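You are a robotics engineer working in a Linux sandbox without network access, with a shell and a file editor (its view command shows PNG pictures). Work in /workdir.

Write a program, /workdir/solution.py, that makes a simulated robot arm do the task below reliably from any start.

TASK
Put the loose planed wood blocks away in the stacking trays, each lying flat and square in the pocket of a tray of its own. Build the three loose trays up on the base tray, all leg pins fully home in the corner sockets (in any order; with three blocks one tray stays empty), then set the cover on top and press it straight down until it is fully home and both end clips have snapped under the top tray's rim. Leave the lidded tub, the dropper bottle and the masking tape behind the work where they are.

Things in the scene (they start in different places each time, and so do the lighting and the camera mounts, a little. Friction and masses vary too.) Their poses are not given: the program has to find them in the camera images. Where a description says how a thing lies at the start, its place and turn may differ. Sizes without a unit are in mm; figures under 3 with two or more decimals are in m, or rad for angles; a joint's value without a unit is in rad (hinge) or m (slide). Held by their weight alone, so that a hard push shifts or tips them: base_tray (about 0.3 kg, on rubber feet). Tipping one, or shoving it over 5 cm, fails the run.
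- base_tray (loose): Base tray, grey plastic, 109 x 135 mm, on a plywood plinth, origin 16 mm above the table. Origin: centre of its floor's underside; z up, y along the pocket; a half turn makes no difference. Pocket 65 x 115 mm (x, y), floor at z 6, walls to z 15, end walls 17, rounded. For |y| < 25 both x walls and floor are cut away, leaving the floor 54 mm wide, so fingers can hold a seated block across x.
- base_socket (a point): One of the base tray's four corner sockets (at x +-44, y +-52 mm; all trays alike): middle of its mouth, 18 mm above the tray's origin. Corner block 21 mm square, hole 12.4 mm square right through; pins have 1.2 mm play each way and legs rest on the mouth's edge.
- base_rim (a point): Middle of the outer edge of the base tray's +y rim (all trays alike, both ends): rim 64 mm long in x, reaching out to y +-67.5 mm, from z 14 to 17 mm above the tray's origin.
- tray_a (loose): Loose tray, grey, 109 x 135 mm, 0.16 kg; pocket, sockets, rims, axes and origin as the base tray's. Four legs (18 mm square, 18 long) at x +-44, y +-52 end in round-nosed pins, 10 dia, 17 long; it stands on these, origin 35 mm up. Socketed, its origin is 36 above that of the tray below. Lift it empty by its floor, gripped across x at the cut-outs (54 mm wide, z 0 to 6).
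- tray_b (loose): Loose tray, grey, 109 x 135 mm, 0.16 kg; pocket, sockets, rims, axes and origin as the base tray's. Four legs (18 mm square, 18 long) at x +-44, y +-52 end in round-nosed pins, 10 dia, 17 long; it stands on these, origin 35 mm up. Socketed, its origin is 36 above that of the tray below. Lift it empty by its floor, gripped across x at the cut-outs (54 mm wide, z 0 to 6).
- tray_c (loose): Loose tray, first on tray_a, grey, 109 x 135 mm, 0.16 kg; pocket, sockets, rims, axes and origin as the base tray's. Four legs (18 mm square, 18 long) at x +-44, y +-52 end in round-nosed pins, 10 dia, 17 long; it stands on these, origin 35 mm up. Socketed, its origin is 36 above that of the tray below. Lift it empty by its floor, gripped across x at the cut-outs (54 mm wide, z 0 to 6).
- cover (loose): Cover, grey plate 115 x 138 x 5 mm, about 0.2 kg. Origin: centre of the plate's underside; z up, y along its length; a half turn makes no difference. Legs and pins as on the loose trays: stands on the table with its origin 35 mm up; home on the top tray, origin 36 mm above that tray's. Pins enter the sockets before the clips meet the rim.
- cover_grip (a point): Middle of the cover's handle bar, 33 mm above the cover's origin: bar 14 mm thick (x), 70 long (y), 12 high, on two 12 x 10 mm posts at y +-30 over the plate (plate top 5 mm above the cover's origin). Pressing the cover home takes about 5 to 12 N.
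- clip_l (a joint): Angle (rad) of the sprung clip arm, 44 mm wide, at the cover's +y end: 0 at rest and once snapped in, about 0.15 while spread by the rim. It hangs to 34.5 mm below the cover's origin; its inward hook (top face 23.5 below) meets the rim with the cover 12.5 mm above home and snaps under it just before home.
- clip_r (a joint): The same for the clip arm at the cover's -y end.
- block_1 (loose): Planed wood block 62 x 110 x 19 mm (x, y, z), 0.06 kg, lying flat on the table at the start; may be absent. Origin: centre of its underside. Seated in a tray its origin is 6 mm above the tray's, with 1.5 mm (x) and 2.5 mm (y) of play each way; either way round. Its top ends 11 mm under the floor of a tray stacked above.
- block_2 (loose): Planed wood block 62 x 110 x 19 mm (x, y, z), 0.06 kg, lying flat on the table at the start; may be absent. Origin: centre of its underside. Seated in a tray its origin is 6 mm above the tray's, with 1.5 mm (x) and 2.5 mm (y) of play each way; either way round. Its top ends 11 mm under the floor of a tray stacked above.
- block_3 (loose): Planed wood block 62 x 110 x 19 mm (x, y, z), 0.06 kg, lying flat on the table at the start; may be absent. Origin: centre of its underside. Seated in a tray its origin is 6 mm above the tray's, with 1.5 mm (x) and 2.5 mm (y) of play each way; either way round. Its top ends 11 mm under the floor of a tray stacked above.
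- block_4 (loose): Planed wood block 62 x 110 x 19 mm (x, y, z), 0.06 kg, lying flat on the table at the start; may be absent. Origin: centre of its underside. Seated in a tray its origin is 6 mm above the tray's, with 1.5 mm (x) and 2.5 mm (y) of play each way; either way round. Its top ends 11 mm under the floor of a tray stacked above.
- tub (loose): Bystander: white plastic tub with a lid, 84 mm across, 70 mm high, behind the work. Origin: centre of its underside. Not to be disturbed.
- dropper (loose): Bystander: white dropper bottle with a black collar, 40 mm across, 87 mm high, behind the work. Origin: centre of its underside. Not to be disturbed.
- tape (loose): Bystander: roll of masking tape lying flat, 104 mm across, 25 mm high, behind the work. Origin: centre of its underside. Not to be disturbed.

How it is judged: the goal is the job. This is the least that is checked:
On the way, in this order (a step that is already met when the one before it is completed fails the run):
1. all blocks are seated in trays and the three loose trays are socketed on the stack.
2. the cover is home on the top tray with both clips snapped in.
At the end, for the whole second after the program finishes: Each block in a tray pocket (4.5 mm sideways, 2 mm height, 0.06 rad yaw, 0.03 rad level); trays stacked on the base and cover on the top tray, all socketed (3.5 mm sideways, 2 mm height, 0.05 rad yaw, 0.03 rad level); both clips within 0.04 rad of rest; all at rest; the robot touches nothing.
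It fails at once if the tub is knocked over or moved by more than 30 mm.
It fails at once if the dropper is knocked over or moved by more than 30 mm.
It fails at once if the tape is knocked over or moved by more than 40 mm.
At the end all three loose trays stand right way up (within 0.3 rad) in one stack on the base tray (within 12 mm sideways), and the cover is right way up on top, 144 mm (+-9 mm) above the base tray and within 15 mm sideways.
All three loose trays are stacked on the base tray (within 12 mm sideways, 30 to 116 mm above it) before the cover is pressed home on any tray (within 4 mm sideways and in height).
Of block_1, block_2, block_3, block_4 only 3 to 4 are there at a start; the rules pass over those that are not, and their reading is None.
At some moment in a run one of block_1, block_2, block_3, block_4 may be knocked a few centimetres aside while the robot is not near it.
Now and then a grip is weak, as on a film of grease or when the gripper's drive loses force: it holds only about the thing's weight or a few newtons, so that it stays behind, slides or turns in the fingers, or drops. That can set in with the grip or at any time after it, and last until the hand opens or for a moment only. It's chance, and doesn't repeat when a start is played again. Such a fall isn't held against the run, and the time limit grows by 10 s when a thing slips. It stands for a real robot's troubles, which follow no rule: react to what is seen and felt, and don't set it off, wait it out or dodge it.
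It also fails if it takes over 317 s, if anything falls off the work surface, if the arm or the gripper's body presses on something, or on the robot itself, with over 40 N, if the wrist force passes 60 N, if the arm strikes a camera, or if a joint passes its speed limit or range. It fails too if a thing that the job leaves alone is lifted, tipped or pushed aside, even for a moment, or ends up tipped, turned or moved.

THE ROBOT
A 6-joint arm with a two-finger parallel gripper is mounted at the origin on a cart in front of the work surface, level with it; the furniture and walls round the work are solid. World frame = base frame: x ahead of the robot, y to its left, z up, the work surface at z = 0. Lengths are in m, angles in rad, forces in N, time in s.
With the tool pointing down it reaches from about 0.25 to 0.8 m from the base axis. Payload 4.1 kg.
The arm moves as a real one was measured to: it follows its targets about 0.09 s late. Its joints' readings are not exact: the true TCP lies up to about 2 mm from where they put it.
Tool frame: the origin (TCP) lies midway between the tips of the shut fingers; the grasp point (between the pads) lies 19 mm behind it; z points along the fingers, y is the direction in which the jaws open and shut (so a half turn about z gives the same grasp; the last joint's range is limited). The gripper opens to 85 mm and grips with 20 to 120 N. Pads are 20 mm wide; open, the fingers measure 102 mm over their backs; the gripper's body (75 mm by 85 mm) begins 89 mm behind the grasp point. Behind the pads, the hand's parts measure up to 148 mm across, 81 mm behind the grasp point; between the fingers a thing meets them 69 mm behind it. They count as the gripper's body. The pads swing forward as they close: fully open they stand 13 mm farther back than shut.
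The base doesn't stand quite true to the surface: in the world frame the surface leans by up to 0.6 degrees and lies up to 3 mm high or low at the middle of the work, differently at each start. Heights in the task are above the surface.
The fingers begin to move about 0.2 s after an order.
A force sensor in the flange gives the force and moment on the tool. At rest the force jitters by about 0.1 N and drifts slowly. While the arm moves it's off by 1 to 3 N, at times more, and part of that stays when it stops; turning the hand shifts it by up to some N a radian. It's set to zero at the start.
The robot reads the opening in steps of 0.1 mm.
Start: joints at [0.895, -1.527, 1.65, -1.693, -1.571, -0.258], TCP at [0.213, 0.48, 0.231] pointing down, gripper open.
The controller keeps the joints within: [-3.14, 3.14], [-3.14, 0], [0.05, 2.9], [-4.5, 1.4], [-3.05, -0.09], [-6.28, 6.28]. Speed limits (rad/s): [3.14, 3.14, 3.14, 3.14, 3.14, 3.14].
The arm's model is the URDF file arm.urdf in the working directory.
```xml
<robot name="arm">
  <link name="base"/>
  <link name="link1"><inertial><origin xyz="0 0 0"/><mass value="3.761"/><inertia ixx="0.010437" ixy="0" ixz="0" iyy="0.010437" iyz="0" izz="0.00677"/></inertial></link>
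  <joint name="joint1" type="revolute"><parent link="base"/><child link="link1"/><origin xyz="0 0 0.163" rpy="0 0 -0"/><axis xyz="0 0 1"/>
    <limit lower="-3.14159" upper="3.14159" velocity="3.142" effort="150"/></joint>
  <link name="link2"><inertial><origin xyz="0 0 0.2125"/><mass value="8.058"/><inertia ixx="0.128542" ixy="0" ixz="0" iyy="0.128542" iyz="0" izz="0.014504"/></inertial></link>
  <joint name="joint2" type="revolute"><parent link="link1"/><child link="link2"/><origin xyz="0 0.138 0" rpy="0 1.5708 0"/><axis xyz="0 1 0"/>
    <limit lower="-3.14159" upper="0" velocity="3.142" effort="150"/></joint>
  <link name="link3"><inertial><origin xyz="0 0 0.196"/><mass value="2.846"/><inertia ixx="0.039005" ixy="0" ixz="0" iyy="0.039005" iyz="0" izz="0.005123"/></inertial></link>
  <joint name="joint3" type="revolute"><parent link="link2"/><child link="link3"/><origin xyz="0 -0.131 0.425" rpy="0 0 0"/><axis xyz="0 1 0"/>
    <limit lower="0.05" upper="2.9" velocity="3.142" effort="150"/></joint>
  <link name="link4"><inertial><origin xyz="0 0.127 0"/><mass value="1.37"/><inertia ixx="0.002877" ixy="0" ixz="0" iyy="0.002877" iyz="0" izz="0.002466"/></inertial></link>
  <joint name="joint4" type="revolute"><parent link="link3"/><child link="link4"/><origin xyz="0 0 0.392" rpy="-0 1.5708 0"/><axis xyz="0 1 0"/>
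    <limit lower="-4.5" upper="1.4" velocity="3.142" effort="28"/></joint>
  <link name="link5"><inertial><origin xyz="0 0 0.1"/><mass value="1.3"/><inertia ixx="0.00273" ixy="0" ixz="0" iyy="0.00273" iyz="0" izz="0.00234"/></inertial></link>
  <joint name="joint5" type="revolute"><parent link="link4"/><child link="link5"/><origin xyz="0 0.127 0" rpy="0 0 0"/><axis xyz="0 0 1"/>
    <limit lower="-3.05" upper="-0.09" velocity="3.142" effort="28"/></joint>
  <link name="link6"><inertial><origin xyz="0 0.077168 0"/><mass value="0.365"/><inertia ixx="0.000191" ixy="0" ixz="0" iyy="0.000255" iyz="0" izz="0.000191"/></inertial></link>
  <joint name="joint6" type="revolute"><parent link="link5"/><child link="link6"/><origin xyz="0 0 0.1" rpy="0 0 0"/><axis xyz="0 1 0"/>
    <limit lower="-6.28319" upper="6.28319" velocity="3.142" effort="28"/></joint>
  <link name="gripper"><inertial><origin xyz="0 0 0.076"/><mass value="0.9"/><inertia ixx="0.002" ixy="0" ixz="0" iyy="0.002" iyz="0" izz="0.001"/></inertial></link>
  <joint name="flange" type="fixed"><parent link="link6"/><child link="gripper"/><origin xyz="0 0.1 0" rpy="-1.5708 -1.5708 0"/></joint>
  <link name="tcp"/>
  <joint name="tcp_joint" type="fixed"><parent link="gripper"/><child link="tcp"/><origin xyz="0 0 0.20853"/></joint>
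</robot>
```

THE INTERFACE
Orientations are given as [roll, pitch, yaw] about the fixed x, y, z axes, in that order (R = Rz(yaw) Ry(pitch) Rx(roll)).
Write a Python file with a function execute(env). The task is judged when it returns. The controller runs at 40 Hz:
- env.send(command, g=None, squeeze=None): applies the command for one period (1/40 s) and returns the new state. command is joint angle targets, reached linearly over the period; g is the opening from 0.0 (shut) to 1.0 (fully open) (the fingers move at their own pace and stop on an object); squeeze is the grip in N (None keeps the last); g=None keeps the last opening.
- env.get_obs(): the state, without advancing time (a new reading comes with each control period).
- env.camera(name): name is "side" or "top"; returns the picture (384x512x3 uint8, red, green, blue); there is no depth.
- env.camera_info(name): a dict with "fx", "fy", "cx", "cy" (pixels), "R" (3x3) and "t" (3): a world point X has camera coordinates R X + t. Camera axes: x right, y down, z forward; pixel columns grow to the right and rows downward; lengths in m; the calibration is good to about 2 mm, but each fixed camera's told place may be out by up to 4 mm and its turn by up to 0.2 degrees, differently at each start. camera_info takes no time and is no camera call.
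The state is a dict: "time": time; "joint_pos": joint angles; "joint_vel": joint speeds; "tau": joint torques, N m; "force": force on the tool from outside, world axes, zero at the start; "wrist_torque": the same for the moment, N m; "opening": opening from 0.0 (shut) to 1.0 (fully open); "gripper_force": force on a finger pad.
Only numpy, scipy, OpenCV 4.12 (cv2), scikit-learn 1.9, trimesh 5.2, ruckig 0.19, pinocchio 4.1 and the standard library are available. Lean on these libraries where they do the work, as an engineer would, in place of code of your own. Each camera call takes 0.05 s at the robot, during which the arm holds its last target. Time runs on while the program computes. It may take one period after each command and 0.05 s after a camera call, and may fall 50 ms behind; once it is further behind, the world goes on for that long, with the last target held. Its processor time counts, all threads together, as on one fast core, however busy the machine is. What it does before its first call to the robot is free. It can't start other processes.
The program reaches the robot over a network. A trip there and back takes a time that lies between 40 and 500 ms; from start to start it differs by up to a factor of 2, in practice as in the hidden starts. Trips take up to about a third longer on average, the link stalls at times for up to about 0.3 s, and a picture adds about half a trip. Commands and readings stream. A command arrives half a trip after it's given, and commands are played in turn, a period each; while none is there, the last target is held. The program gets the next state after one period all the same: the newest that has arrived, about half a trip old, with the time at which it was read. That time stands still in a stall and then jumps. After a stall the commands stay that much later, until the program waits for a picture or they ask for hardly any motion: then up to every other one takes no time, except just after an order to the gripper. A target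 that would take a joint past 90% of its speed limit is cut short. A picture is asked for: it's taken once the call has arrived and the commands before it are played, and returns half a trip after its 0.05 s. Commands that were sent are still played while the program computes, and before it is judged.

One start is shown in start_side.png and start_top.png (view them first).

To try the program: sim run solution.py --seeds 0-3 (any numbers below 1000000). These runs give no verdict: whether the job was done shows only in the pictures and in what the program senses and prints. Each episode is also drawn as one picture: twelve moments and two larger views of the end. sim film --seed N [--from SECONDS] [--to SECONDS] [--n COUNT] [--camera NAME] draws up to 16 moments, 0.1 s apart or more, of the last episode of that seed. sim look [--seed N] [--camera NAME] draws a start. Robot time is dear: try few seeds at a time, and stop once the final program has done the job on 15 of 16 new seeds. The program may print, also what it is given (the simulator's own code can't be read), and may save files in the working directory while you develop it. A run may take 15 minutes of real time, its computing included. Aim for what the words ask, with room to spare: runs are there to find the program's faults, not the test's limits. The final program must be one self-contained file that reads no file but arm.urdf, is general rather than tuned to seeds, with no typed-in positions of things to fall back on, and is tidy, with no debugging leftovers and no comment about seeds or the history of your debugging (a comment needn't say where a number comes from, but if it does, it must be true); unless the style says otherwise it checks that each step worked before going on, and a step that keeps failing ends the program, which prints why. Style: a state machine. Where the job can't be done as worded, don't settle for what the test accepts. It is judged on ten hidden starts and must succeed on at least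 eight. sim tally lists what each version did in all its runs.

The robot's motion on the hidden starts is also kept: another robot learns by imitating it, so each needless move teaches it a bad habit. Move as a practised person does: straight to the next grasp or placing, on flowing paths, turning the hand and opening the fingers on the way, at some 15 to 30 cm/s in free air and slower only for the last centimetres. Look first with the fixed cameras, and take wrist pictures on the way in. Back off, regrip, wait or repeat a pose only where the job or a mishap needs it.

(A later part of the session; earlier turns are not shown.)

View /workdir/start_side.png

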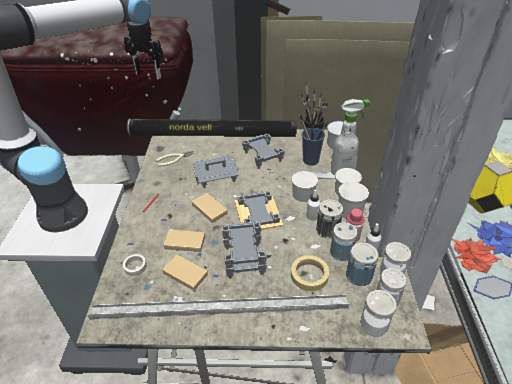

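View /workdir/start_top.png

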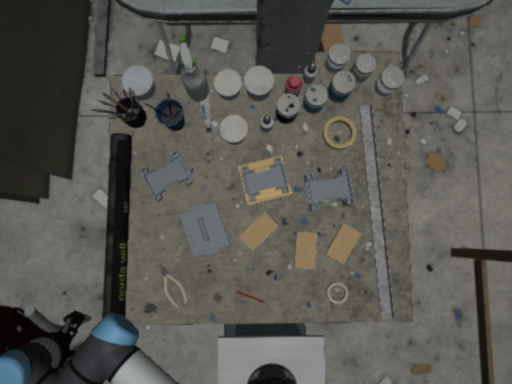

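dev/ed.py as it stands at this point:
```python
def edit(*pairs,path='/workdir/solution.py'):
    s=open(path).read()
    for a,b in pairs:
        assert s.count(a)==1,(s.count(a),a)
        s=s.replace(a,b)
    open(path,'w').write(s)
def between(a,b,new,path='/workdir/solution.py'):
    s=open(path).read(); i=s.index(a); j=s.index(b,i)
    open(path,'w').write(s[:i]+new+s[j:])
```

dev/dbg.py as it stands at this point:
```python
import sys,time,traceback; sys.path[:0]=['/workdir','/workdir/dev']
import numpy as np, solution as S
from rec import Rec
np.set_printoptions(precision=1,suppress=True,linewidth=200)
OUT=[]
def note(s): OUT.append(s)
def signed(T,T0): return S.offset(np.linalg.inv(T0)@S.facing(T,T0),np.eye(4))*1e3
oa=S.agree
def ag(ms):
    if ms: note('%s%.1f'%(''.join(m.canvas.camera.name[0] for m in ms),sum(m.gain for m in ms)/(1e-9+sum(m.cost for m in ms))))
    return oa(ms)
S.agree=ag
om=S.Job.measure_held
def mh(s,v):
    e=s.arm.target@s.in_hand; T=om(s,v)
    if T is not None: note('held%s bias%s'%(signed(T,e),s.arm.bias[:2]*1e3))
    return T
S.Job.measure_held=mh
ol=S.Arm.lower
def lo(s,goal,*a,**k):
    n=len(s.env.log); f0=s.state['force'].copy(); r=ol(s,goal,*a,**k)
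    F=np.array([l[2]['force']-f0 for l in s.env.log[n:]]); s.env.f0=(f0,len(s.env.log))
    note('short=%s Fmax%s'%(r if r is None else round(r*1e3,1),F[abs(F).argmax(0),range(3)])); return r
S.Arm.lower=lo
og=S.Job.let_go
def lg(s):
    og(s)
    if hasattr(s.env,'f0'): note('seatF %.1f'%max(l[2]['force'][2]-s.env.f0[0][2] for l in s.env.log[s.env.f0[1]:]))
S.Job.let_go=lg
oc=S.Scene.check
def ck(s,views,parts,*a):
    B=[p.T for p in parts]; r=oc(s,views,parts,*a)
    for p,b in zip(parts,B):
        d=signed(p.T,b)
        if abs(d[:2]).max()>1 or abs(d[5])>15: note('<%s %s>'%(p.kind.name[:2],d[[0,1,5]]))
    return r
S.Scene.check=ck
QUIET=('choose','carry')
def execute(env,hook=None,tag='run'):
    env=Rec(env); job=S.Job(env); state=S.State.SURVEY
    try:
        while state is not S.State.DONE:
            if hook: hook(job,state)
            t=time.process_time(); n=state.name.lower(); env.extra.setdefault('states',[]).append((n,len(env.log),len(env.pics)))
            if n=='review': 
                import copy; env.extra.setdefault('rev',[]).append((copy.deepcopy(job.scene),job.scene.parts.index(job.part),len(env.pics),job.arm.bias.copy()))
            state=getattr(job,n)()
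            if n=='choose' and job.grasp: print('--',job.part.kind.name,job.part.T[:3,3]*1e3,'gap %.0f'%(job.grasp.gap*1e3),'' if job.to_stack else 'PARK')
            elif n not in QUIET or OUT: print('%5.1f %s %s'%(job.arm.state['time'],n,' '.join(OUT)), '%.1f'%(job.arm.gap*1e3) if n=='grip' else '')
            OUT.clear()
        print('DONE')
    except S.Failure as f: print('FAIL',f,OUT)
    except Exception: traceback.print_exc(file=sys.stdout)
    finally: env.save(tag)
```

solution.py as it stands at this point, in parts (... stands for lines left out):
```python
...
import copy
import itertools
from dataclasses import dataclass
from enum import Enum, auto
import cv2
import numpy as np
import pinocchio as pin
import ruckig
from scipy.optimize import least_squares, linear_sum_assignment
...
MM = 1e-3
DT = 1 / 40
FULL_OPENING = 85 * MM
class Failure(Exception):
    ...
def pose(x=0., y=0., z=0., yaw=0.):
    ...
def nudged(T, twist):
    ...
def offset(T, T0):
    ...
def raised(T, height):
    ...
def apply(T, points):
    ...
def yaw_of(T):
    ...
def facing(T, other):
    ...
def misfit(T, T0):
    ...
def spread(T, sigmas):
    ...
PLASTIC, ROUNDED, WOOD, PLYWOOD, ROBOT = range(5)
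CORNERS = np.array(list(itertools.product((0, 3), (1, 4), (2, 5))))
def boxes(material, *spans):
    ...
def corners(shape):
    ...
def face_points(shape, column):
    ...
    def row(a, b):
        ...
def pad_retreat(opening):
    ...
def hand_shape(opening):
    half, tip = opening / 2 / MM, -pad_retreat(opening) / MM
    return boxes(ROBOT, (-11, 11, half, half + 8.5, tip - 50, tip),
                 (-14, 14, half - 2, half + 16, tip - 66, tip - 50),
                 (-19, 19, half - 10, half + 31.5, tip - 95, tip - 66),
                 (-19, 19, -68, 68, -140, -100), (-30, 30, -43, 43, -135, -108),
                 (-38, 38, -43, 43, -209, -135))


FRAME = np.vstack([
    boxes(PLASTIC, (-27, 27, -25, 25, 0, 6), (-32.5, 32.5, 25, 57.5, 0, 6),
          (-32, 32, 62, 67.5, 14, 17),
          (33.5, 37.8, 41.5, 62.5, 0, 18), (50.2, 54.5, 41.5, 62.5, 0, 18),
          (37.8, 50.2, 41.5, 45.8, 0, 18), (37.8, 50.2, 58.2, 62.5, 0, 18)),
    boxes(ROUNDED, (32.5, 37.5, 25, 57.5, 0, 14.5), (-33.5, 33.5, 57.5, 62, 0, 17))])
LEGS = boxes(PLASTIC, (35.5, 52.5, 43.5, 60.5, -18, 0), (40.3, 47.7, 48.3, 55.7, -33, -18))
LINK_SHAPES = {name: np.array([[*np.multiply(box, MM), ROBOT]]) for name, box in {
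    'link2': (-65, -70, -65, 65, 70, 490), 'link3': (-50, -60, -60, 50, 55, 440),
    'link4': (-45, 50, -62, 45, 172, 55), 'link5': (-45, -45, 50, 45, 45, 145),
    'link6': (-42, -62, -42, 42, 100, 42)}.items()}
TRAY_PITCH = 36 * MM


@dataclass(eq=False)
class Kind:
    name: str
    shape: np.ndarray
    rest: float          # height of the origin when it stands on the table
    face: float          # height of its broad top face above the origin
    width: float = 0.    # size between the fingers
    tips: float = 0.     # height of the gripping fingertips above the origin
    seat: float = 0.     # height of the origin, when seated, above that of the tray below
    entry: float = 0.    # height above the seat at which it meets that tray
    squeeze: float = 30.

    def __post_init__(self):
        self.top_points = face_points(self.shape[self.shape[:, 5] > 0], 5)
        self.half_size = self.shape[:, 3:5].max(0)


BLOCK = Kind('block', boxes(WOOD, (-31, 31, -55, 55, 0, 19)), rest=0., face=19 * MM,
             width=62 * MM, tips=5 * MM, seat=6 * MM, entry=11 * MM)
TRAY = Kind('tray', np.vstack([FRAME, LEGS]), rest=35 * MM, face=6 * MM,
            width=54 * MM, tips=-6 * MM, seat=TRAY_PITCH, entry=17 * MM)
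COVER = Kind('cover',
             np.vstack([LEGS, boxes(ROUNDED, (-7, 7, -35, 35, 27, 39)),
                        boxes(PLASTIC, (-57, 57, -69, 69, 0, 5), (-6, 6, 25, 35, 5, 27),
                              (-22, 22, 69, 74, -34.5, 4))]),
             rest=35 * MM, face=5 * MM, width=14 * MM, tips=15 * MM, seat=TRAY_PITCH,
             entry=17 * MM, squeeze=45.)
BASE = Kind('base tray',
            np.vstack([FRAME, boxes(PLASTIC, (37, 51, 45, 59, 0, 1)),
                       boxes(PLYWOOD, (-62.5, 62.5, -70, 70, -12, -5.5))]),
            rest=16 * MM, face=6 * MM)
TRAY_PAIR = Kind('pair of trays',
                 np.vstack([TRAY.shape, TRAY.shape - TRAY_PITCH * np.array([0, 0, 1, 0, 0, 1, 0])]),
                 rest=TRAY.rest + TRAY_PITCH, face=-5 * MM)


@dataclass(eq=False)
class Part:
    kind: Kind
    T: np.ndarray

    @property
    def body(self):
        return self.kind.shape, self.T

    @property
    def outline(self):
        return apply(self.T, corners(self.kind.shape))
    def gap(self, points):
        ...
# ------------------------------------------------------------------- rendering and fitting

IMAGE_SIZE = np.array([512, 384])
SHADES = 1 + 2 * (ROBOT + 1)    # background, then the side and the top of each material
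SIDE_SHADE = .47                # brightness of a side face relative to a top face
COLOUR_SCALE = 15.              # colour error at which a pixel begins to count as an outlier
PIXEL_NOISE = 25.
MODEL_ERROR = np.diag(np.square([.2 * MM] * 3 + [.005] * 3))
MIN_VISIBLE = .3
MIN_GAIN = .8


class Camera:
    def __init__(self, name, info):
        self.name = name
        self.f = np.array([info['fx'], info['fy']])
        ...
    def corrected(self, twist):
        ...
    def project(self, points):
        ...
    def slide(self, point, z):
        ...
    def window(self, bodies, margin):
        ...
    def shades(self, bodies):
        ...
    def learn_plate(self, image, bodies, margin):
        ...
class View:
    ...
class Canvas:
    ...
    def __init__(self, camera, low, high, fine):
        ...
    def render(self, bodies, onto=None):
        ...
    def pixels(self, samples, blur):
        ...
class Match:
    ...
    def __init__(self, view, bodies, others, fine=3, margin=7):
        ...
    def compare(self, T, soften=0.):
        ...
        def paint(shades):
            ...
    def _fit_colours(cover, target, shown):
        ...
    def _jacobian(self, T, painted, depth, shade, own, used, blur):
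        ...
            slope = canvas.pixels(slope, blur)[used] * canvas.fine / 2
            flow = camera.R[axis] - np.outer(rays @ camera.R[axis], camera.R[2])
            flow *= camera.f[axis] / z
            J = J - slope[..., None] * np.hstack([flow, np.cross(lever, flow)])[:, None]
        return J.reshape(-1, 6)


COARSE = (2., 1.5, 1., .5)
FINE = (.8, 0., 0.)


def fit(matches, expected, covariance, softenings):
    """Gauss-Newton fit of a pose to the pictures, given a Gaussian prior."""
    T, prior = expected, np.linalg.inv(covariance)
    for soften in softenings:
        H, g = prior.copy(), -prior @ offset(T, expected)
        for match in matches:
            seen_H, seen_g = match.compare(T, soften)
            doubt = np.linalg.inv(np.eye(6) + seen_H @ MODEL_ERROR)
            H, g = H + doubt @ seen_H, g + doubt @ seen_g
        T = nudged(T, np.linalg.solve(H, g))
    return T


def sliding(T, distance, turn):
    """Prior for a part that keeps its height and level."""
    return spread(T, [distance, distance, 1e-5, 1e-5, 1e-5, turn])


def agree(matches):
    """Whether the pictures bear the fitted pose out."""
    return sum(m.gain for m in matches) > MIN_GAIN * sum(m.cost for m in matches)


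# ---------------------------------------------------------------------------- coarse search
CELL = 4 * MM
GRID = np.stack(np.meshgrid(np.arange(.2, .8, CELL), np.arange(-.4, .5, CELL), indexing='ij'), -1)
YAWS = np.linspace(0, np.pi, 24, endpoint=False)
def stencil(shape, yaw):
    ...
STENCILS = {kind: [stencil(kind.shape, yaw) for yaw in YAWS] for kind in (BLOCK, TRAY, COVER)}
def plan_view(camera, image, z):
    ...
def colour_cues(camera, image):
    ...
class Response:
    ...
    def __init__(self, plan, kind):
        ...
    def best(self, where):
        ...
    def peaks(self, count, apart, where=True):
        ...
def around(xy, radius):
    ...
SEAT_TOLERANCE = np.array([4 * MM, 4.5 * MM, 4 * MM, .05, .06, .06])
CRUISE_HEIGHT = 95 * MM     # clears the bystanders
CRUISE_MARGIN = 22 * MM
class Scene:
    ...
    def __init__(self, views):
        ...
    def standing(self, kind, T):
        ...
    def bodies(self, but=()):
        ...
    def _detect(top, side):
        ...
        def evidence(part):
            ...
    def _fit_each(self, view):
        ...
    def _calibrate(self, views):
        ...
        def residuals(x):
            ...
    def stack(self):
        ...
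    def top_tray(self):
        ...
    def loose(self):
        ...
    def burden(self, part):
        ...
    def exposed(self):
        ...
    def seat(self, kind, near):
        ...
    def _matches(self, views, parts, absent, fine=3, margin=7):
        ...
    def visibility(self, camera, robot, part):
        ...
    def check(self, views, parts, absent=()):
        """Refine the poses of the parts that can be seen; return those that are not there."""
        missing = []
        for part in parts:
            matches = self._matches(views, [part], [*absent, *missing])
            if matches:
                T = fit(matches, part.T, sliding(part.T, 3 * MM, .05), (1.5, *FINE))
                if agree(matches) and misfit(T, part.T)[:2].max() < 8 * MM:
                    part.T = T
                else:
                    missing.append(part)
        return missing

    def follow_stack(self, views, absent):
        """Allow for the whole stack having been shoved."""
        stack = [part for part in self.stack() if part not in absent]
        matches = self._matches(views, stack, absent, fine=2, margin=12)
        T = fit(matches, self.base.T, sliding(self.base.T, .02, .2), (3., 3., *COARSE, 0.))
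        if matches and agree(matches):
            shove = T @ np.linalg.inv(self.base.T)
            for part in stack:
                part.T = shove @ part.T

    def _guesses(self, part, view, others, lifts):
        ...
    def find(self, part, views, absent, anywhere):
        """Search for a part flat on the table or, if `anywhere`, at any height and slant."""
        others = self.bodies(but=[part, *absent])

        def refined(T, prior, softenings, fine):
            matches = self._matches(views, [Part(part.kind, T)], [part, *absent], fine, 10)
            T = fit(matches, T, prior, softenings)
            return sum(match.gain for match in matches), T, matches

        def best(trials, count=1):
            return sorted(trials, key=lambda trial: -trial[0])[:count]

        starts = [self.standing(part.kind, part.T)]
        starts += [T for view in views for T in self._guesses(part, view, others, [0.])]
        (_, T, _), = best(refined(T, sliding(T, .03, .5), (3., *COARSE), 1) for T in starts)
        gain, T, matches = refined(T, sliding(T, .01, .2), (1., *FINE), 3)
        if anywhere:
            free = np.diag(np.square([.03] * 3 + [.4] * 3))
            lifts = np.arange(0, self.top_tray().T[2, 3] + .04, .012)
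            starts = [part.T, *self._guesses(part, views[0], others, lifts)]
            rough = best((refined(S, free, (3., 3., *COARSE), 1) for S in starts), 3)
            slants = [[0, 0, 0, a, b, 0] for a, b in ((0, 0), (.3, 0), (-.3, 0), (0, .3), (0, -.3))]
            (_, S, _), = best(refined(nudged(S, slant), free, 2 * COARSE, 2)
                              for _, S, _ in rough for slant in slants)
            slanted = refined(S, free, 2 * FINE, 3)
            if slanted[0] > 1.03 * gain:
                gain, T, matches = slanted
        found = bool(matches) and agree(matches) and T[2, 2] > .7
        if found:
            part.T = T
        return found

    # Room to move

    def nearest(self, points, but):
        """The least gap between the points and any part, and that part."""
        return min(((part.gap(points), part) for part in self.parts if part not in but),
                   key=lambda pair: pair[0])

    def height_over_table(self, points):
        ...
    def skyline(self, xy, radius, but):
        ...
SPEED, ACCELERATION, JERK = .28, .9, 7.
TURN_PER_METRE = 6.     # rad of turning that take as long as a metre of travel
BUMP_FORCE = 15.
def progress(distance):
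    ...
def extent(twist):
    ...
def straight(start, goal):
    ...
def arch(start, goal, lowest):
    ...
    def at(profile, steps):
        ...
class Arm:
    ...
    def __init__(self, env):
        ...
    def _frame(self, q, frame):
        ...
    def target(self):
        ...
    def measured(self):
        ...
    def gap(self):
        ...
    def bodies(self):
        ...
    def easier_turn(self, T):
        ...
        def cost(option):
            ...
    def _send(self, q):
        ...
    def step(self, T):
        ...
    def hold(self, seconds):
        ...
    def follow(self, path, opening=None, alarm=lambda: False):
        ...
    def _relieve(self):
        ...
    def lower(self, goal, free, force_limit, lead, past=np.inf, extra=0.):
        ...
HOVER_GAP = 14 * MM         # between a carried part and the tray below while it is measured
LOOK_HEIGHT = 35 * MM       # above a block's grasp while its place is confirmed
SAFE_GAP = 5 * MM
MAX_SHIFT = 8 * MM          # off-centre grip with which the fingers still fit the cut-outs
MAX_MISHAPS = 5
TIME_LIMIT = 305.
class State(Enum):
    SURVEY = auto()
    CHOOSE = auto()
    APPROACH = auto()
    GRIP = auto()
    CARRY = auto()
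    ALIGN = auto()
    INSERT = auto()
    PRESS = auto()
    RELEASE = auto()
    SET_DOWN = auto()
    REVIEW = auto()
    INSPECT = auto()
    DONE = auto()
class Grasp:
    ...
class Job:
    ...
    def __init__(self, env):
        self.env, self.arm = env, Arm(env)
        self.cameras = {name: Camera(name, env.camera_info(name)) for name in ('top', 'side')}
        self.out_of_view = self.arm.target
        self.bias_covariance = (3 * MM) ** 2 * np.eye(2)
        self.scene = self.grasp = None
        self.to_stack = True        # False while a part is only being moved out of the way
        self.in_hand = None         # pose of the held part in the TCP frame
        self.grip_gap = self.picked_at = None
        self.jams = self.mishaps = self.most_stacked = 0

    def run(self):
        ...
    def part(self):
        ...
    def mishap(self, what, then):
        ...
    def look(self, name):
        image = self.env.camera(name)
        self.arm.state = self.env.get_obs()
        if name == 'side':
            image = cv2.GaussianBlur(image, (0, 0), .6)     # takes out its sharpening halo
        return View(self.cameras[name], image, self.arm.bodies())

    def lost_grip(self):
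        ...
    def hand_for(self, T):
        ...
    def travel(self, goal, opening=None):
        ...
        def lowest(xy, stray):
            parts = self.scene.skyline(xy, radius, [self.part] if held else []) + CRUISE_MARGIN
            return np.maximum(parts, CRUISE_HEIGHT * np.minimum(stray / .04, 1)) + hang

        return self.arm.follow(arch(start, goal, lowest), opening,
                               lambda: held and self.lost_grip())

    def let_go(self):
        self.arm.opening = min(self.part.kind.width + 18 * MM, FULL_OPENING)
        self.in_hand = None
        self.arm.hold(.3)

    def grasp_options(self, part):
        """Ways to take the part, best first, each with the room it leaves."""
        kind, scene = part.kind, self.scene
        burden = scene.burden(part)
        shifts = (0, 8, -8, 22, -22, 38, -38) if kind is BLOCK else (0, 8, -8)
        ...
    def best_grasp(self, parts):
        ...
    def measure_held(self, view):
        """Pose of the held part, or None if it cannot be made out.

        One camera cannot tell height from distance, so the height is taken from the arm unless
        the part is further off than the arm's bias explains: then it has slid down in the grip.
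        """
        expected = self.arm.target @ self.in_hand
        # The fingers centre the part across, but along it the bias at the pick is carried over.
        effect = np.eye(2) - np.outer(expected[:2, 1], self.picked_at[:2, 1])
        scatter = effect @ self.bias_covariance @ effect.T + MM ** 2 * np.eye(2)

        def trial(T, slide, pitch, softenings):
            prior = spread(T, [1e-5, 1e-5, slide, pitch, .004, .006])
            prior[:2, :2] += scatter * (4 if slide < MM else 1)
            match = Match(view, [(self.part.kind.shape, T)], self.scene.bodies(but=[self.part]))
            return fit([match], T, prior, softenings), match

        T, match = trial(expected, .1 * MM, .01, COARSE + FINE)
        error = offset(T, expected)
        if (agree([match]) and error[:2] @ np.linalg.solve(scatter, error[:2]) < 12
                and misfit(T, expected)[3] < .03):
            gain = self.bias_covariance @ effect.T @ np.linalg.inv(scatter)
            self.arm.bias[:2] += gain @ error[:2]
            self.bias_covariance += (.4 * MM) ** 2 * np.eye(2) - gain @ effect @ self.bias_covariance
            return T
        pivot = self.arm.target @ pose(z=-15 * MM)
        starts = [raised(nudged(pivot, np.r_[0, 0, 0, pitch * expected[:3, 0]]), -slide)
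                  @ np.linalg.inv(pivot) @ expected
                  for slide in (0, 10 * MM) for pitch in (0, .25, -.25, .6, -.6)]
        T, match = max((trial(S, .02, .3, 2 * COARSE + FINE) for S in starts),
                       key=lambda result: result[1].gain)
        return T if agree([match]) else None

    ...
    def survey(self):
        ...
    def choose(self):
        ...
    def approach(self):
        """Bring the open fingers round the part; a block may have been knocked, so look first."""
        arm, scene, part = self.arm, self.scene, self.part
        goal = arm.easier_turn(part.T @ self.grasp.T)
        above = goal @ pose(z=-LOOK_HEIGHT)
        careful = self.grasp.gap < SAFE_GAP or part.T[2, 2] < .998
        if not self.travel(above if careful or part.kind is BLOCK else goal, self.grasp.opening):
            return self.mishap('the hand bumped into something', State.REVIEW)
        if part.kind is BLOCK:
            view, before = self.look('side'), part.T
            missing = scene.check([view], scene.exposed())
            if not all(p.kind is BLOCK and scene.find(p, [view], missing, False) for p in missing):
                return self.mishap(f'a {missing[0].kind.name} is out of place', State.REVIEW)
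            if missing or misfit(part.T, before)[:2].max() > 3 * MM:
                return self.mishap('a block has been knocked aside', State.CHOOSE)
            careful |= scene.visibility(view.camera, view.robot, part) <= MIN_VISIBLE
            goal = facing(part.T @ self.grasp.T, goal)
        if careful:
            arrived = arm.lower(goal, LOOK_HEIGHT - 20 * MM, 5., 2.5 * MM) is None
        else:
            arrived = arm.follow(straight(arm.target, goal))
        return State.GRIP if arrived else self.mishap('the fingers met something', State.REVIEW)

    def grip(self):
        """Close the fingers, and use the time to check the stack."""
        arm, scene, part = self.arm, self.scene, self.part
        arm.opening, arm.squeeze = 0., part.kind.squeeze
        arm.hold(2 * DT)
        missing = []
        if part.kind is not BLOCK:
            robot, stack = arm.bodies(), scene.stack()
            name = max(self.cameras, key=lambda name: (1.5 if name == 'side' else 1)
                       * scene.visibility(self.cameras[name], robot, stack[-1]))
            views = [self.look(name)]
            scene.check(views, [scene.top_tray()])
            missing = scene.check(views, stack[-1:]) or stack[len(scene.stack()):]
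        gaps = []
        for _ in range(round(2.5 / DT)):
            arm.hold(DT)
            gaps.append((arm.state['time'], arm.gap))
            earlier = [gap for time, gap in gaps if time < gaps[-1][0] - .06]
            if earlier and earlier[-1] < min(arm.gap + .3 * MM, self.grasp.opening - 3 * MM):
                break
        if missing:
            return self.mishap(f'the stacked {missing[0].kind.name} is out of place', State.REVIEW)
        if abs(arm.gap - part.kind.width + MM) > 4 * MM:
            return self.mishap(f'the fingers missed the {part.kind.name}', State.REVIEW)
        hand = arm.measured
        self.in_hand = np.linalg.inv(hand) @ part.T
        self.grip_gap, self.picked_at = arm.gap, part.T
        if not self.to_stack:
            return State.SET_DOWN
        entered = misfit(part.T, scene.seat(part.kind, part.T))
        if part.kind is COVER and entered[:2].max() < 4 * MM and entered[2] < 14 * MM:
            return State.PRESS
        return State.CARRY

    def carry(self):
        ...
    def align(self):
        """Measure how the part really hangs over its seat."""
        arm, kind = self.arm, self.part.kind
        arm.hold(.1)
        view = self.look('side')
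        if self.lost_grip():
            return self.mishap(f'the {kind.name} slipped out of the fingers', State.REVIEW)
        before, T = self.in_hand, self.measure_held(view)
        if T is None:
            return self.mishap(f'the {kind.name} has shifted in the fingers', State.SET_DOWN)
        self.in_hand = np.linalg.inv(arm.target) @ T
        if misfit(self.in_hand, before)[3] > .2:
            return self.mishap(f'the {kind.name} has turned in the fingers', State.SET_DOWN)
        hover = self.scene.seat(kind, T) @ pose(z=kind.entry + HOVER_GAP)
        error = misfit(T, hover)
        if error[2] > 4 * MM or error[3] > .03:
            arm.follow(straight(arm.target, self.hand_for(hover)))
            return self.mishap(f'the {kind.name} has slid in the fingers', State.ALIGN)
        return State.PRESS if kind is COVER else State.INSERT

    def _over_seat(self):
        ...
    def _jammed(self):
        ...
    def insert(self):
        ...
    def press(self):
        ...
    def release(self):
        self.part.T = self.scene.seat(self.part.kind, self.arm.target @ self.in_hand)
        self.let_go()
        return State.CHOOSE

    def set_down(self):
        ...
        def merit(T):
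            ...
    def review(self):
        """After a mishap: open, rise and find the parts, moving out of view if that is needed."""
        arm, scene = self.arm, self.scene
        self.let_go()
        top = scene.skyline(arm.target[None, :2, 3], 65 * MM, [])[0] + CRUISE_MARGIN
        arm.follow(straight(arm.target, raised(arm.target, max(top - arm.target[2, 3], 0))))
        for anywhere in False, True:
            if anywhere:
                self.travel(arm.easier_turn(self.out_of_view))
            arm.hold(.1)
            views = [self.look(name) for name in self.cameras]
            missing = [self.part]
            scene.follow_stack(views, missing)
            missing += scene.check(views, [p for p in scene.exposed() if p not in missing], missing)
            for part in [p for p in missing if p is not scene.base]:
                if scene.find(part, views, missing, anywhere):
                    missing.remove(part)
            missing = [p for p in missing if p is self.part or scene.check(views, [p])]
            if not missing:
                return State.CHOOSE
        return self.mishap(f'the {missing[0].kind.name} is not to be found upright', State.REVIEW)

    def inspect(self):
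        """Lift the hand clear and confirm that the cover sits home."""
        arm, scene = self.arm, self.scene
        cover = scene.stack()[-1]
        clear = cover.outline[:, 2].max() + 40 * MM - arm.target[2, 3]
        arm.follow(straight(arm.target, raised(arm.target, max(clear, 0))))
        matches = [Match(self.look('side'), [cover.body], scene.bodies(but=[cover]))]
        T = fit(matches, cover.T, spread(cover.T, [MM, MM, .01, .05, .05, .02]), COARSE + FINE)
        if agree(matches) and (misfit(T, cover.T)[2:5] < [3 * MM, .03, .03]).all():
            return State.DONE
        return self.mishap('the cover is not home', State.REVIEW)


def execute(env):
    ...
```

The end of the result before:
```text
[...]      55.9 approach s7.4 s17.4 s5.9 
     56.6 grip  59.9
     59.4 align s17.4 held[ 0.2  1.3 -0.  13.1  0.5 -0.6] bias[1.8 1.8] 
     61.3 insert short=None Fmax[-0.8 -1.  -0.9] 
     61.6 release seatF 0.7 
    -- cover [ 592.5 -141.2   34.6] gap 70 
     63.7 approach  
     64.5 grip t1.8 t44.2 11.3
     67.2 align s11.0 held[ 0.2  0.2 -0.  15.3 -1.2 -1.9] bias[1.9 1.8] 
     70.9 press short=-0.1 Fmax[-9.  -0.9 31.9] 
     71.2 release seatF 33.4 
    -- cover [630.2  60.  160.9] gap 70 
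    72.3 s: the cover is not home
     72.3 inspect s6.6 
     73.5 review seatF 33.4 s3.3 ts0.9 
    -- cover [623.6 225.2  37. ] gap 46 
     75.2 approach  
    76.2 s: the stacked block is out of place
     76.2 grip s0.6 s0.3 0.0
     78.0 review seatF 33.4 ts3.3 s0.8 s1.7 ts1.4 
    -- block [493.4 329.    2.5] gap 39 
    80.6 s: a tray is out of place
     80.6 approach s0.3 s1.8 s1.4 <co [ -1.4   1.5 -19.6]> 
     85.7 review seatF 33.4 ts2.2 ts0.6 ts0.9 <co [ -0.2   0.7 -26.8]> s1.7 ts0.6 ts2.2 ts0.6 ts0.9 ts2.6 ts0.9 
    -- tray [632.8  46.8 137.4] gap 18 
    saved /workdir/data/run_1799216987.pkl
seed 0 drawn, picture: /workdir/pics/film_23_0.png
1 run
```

```bash
cd /workdir; cat > dev/t9.py <<'E'
import sys,pickle; sys.path.insert(0,'.')
from solution import *
np.set_printoptions(precision=1,suppress=True,linewidth=200)
d=pickle.load(open('data/run_1799216987.pkl','rb'))
class E:
    def get_obs(s): return d['log'][0][2]
arm=Arm(E())
st=d['extra']['states']; i=[s[0] for s in st].index('press')
for q,g,o in d['log'][st[i][1]:st[i+2][1]:4]:
    arm.q=q;arm.state=o; print(arm.target[2,3]*1e3//.1/10,(arm.measured-arm.target)[:3,3]*1e3,o['force'],o['wrist_torque'])
sc,pi,n,bias=d['extra']['rev'][0]
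for p in sc.parts: print(p.kind.name,p.T[:3,3]*1e3)
cams=Scene.__new__(Scene)
E
python dev/t9.py; sim film --seed 0 --from 68 --to 73 --n 4 --camera side
```

View /workdir/pics/film_23_0.png

```text
picture: /workdir/pics/part_0_0.png
Traceback (most recent call last):
  File "/workdir/dev/t9.py", line 4, in <module>
    d=pickle.load(open('data/run_1799216987.pkl','rb'))
                  ~~~~^^^^^^^^^^^^^^^^^^^^^^^^^^^^^^^^
FileNotFoundError: [Errno 2] No such file or directory: 'data/run_1799216987.pkl'
```

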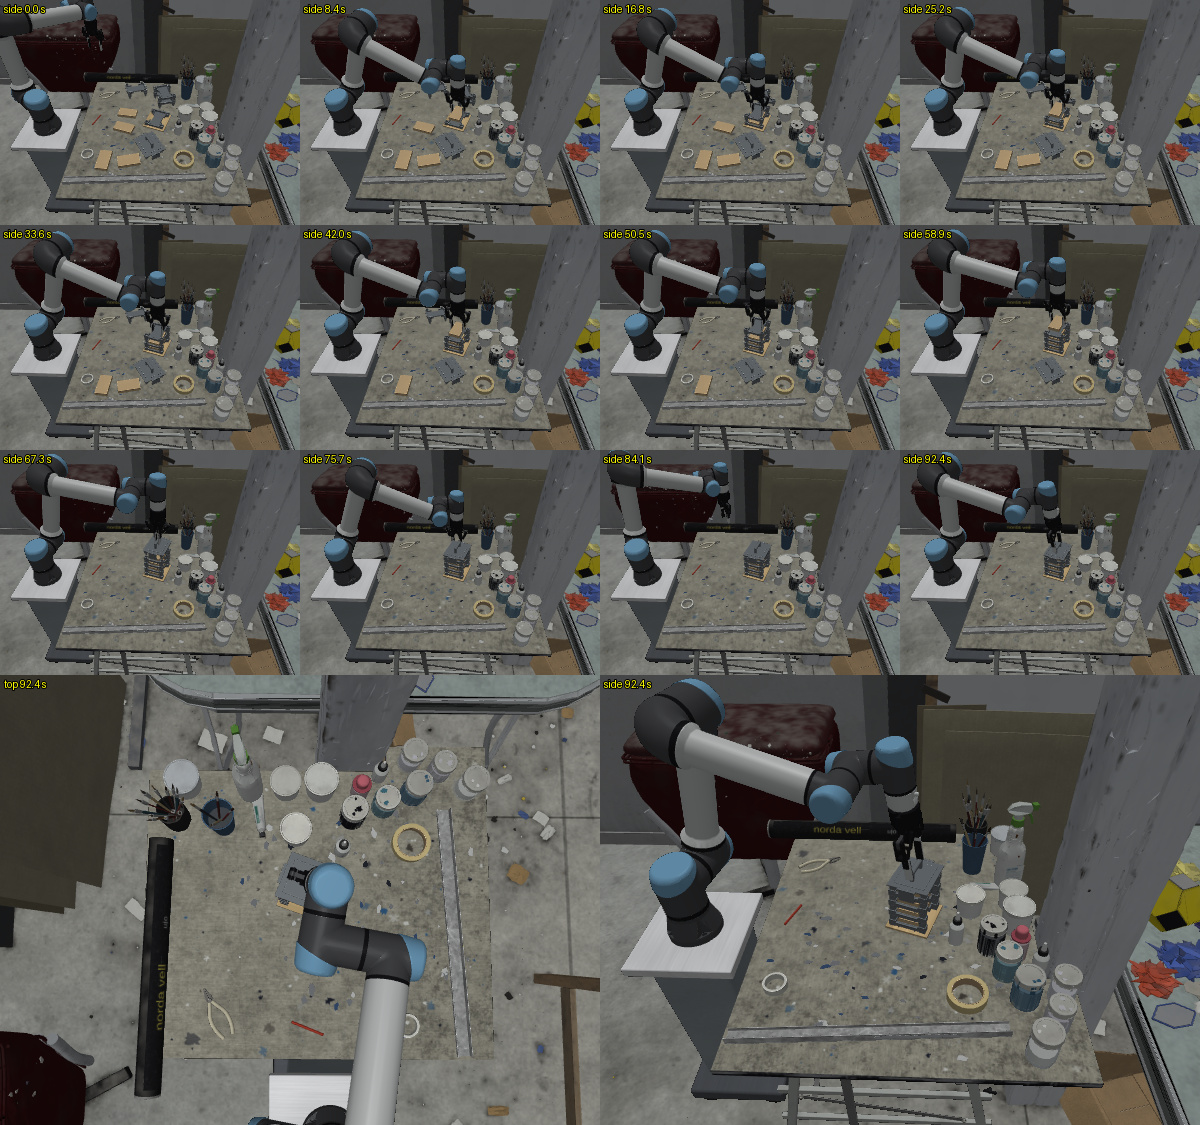

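```bash
cd /workdir; ls data | grep -v '^c'; python - <<'E'
import sys; sys.path.insert(0,'dev')
from ed import *
edit(("MODEL_ERROR = np.diag(np.square([.2 * MM] * 3 + [.005] * 3))\n",""),
("MIN_GAIN = .8","MIN_GAIN = 1.                   # gain per unit of cost that confirms an expected pose\nFIRM_GAIN = 2.5                 # the same for a pose that comes from a search"),
("""            doubt = np.linalg.inv(np.eye(6) + seen_H @ MODEL_ERROR)
""","""            doubt = np.linalg.inv(np.eye(6) + seen_H @ model_error(match.canvas.camera, T))
"""),
("COARSE = (2.,",'''def model_error(camera, T):
    """Covariance that no number of pixels averages out; it is largest along the line of sight."""
    sight = np.r_[T[:3, 3] - camera.centre, 0, 0, 0]
    return np.diag(np.square([.2 * MM] * 3 + [.015, .015, .005])) + .02 ** 2 * np.outer(sight, sight)


COARSE = (2.,'''),
("def agree(matches):","def agree(matches, least=MIN_GAIN):"),
("> MIN_GAIN * sum(","> least * sum("),
("""        found = bool(matches) and agree(matches) and T[2, 2] > .7
""","""        found = agree(matches, MIN_GAIN if anywhere else FIRM_GAIN) and T[2, 2] > .7
"""),
("if matches and agree(matches):","if agree(matches):"),
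("""        T, match = trial(expected, .1 * MM, .01, COARSE + FINE)
        error = offset(T, expected)
        if (agree([match]) and error[:2] @ np.linalg.solve(scatter, error[:2]) < 12
                and misfit(T, expected)[3] < .03):
""","""        T, match = trial(expected, .1 * MM, .002, COARSE + FINE)
        error = offset(T, expected)
        pitch = misfit(fit([match], T, spread(T, [.01, .01, MM, .1, .004, .006]), FINE), T)[3]
        if agree([match]) and error[:2] @ np.linalg.solve(scatter, error[:2]) < 12 and pitch < .04:
"""),
("""            view, before = self.look('side'), part.T
            missing = scene.check([view], scene.exposed())
            if not all(p.kind is BLOCK and scene.find(p, [view], missing, False) for p in missing):
                return self.mishap(f'a {missing[0].kind.name} is out of place', State.REVIEW)
            if missing or misfit(part.T, before)[:2].max() > 3 * MM:
                return self.mishap('a block has been knocked aside', State.CHOOSE)
""","""            view = self.look('side')
            moved, lost = scene.follow_blocks(view)
            if lost:
                return self.mishap('a block is not where it was', State.REVIEW)
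            if moved:
                return self.mishap('a block has been knocked aside', State.CHOOSE)
"""),
("""        careful = self.grasp.gap < SAFE_GAP or part.T[2, 2] < .998
""","""        careful = self.grasp.gap < SAFE_GAP or part.fallen
"""),
("""    kind: Kind
    T: np.ndarray

""","""    kind: Kind
    T: np.ndarray
    fallen: bool = False    # found off the table or aslant, and so known less well

"""),
("""            if slanted[0] > 1.03 * gain:
                gain, T, matches = slanted
""","""            if slanted[0] > gain and (misfit(slanted[1], T)[:5] > SEAT_TOLERANCE[:5]).any():
                gain, T, matches = slanted
"""),
("""            part.T = T
        return found
""",'''            part.T = T
            part.fallen = misfit(T, self.standing(part.kind, T)).max() > MM
        return found

    def follow_blocks(self, view):
        """Update the blocks on the table; return whether any has moved, and any is lost."""
        before = {p: p.T for p in self.exposed() if p.kind is BLOCK and p in self.loose()}
        missing = self.check([view], before)
        lost = [block for block in missing if not self.find(block, [view], missing, False)]
        return any((misfit(p.T, T) > SEAT_TOLERANCE).any() for p, T in before.items()), bool(lost)
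'''),
("""        return View(self.cameras[name], image, self.arm.bodies())
""","""        self.last_view = View(self.cameras[name], image, self.arm.bodies())
        return self.last_view
"""),
("self.scene = self.grasp = None","self.scene = self.grasp = self.last_view = None"),
("""        self.part.T = self.scene.seat(self.part.kind, self.arm.target @ self.in_hand)
        self.let_go()
""","""        \"\"\"Leave the part in its seat, and note any block that has been knocked meanwhile.\"\"\"
        self.part.T = self.scene.seat(self.part.kind, self.arm.target @ self.in_hand)
        self.let_go(meanwhile=lambda: self.scene.follow_blocks(self.last_view))
"""),
("""    def let_go(self):
        self.arm.opening = min(self.part.kind.width + 18 * MM, FULL_OPENING)
        self.in_hand = None
        self.arm.hold(.3)
""","""    def let_go(self, meanwhile=lambda: None):
        self.arm.opening, self.in_hand = self.part.kind.width + 18 * MM, None
        self.arm.hold(2 * DT)
        meanwhile()
        self.arm.hold(.25)
"""),
("""            missing = [self.part]
            scene.follow_stack(views, missing)
""","""            missing = [] if self.part in scene.stack() else [self.part]
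            scene.follow_stack(views, missing)
"""),
("""            missing = [p for p in missing if p is self.part or scene.check(views, [p])]
""",""),
("""            for part in [p for p in missing if p is not scene.base]:
                if scene.find(part, views, missing, anywhere):
""","""            for part in list(missing):
                if part is not scene.base and scene.find(part, views, missing, anywhere):
"""),
("[3 * MM, .03, .03]","[4 * MM, .04, .04]"),
("spread(cover.T, [MM, MM, .01, .05, .05, .02])","spread(cover.T, [MM, MM, .01, .03, .03, .02])"),
)
between("        missing = []\n        if part.kind is not BLOCK:","        gaps = []",'''        stack = scene.stack()
        if part.kind is not BLOCK:
            robot = arm.bodies()
            seen = {name: scene.visibility(c, robot, stack[-1]) for name, c in self.cameras.items()}
            self.look('side' if 1.5 * seen['side'] >= seen['top'] else 'top')
        views = [self.last_view]
        uncovered = [p for p in scene.exposed() if p.kind is TRAY and p not in (part, *stack)]
        scene.check(views, uncovered + ([scene.top_tray()] if stack[-1].kind is BLOCK else []))
        missing = scene.check(views, stack[-1:]) or stack[len(scene.stack()):]
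''')
edit(("def lg(s):\n    og(s)","def lg(s,**k):\n    og(s,**k)"),("def ag(ms):","def ag(ms,*a):"),("return oa(ms)","return oa(ms,*a)"),("B=[p.T for p in parts]","parts=list(parts); B=[p.T for p in parts]"),
("if n=='choose' and job.grasp:","if n=='choose' and state is S.State.APPROACH:"),
("QUIET=","of=S.fit\ndef ft(ms,e,*a):\n    T=of(ms,e,*a); f=sys._getframe(1).f_code.co_name\n    if f=='inspect': note('insp%s'%signed(T,e))\n    if f=='measure_held': note('p%.0f'%signed(T,e)[3])\n    return T\nS.fit=ft\nQUIET="),
("            if hook:","            if n0[0]>=stop: print('STOP'); return\n            n0[0]+=state is S.State.REVIEW\n            if hook:"),("tag='run'):","tag='run',stop=4):\n    n0=[0]"),
path='dev/dbg.py')
E
sim run dev/dbg.py --seeds 1-2
```

```text
fits.pkl
probe_1799216059.pkl
seed 1: stopped at 66.30 s: the force at the wrist passed 60 N (66.3 s, 2.46 s of it while the program computed)
  peaks (forces smoothed over 0.04 s; joint_speed as a share of its limit): {'wrist_N': 67.88, 'joint_speed': 0.62}
  printed:
      0.6 survey ts7.7 ts13.5 ts10.3 ts17.6 ts17.8 ts4.9 ts2.9 ts6.3 
    -- block [438.2 141.   -0.7] gap 13 
      5.3 approach s8.9 s5.5 s10.3 s10.9 
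      6.0 grip s9.1 s6.8 59.9
      8.3 align p14 s14.8 held[ 1.7 -0.1  0.   0.1  0.1  0.3] bias[ 1.4 -0. ] 
     10.1 insert short=None Fmax[-0.8 -0.9 -1.1] 
     10.4 release s7.5 s4.8 s9.6 seatF 5.4 
    -- tray [ 632.  -133.7   32.5] gap 64 
     12.3 approach  
     13.1 grip t2.5 t6.1 t42.4 <bl [-0.1  1.5  0.6]> 51.7
     15.5 align p2 s13.2 held[-0.4 -1.1 -0.   0.  -0.5  3.1] bias[0.9 1.4] 
     17.5 insert short=None Fmax[-1.  -0.6  1.2] 
     17.8 release s7.8 s4.9 s9.8 seatF 0.8 
    -- block [421.1  19.6  -0.9] gap 46 
     20.6 approach s10.3 s6.3 s11.1 
     21.4 grip s3.4 s11.5 59.9
     23.6 align p24 s16.7 held[ 0.5 -0.7  0.   0.2 -0.1  1.4] bias[1.1 0.9] 
     25.5 insert short=None Fmax[ 0.6 -0.7  1.2] 
     25.8 release s7.8 s5.0 seatF 3.4 
    -- tray [433.7 283.   70.7] gap 21 
     28.1 approach  
     28.9 grip s4.6 s10.2 51.7
     31.6 align p-6 s10.3 held[-0.  -0.8  0.  -0.1  0.7  2.3] bias[1.2 0.8] 
     33.7 insert short=None Fmax[-0.6  0.9  0.9] 
     34.0 release s8.6 s5.4 seatF 9.8 
    -- block [ 456.4 -118.8   -1.4] gap 35 
    36.4 s: a block has been knocked aside
     36.4 approach s11.3 s0.1 s9.3 
    -- block [419.4 -59.5  -1. ] gap 70 
     38.7 approach s11.5 s9.6 
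     39.5 grip s2.7 s9.9 59.9
     41.8 align p17 s19.0 held[ 0.3 -0.5  0.   0.1 -0.1  2.1] bias[1.4 0.4] 
     43.6 insert short=None Fmax[ 0.7 -0.7 -1. ] 
     43.9 release s8.9 seatF -0.0 
    -- tray [433.3 283.2  34.7] gap 42 
     46.2 approach  
     47.0 grip s4.1 s10.5 51.7
     49.7 align p-2 s9.3 held[ 0.1 -1.   0.  -0.   0.6 -1.7] bias[1.6 0.3] 
     51.6 insert short=None Fmax[-0.8  0.6  1.1] 
     51.9 release s9.9 seatF 10.1 
    -- block [ 418.1 -235.5   -1.5] gap 161 
     55.3 approach s8.2 
     56.0 grip s9.3 59.9
     58.7 align p20 s14.9 s15.2 held[-0.2 -4.1 -1.5 18.7 -0.2 -1.5] bias[1.6 0.3] 
     60.9 insert short=None Fmax[ 1.2 -2.4  4.2] 
     61.2 release seatF 29.8 
    -- cover [606.2 298.9  33.7] gap 109 
    61.8 s: the hand bumped into something
     61.8 approach  
     63.8 review seatF 29.8 s5.3 s12.2 <bl [ 0.4  3.4 12.7]> t8.0 
    -- cover [606.6 298.5  33.7] gap 110 
    saved /workdir/data/run_1799217223.pkl
seed 2: stopped at 68.60 s: the force at the wrist passed 60 N (68.6 s, 3.16 s of it while the program computed)
  peaks (forces smoothed over 0.04 s; joint_speed as a share of its limit): {'wrist_N': 60.62, 'joint_speed': 0.42}
  printed:
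      0.6 survey ts6.6 ts15.3 ts17.4 ts18.1 ts3.6 ts4.9 ts4.4 
    -- block [467.4  46.5   0.3] gap 38 
      6.3 approach s12.3 s12.3 s12.5 
      7.1 grip s5.7 s5.8 s5.6 59.7
      9.3 align p-12 s10.9 held[-2.7  0.4  0.  -0.1 -0.3  0. ] bias[ 2.3 -0.4] 
     11.1 insert short=None Fmax[0.8 0.8 0.8] 
     11.4 release s9.5 s9.2 seatF 2.8 
    -- tray [605.  214.4  73.5] gap 21 
     13.6 approach  
     14.4 grip s5.4 s4.5 s12.2 51.4
     16.8 align p4 s11.4 held[ 0.8  1.2 -0.   0.   0.  -1.4] bias[3.  0.2] 
     18.8 insert short=None Fmax[ 0.5  0.7 -0.9] 
     19.0 release s9.3 s9.0 seatF 0.6 
    -- block [ 426.3 -133.8   -1.6] gap 19 
     22.3 approach s10.8 s11.0 <bl [1.1 0.5 5.7]> <bl [1.  0.4 1.1]> 
     23.1 grip s5.3 s2.6 <tr [1.4 0.  6.3]> s8.3 <tr [ 0.3  1.3 -1.9]> 59.7
     25.7 align p1 s16.2 held[ 0.  -1.4 -0.   0.   0.2  1. ] bias[2.9 1. ] 
     27.7 insert short=None Fmax[ 0.5 -0.6 -1.2] 
     28.0 release s9.4 <bl [-1.1 -0.5 -5.1]> seatF 0.2 
    -- tray [605.8 216.2  37.5] gap 31 
     30.1 approach  
     31.0 grip s5.3 s5.0 s13.9 51.4
     33.4 align p4 s10.4 held[ 0.7 -0.7  0.   0.  -0.2 -0.8] bias[2.9 0.7] 
     35.5 insert short=None Fmax[-0.6 -0.7 -0.6] 
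     35.8 release s9.6 seatF 5.2 
    -- block [ 441.8 -234.3   -2.5] gap 54 
     39.2 approach s6.4 <bl [1.7 0.6 3. ]> 
     39.9 grip s4.8 s6.4 <tr [-0.2  1.2 -1. ]> 59.7
     42.6 align p-17 s17.6 held[-0.1 -2.1 -0.  -0.1  0.3 -0.7] bias[2.7 1.4] 
     44.5 insert short=None Fmax[-0.8 -0.5 -1. ] 
     44.8 release seatF -0.1 
    -- tray [ 578.  -153.7   33.9] gap 86 
     46.8 approach  
     47.5 grip s13.7 <bl [-0.2  1.3 -4.3]> 51.5
     50.0 align p3 s11.1 held[ 0.9 -0.6  0.   0.  -0.2  1.5] bias[2.9 1.4] 
     52.0 insert short=None Fmax[ 0.5 -0.7  0.8] 
     52.2 release seatF 2.1 
    -- cover [437.6 212.6  36.7] gap 126 
     54.5 approach  
     55.2 grip s7.7 11.0
    58.6 s: the cover has slid in the fingers
     58.6 align p-42 s4.5 s4.2 held[ -1.2   3.4   6.4 -56.2  -0.4   1.3] bias[2.9 1.4] 
     59.1 align p26 s4.2 held[-1.1  2.1  0.   0.2 -0.  -2.7] bias[3.2 1.3] 
    61.5 s: the cover caught on the tray below
     61.5 press short=10.0 Fmax[-7.  -7.5 27.3] 
    62.5 s: the cover has slid in the fingers
     62.5 align p-7 s3.6 held[ 0.3 -1.7 -0.  -0.  -0.4 -2.5] bias[3.1 1.3] 
     62.9 align p22 s2.2 held[-0.3  1.1  0.   0.2  0.1  0. ] bias[3.2 1.3] 
    65.9 s: the cover caught on the tray below
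     65.9 press short=8.0 Fmax[-7.1 -3.8 27.7] 
    saved /workdir/data/run_1799217214.pkl
seed 1 drawn, picture: /workdir/pics/film_25_1.png
seed 2 drawn, picture: /workdir/pics/film_25_2.png
2 run
```

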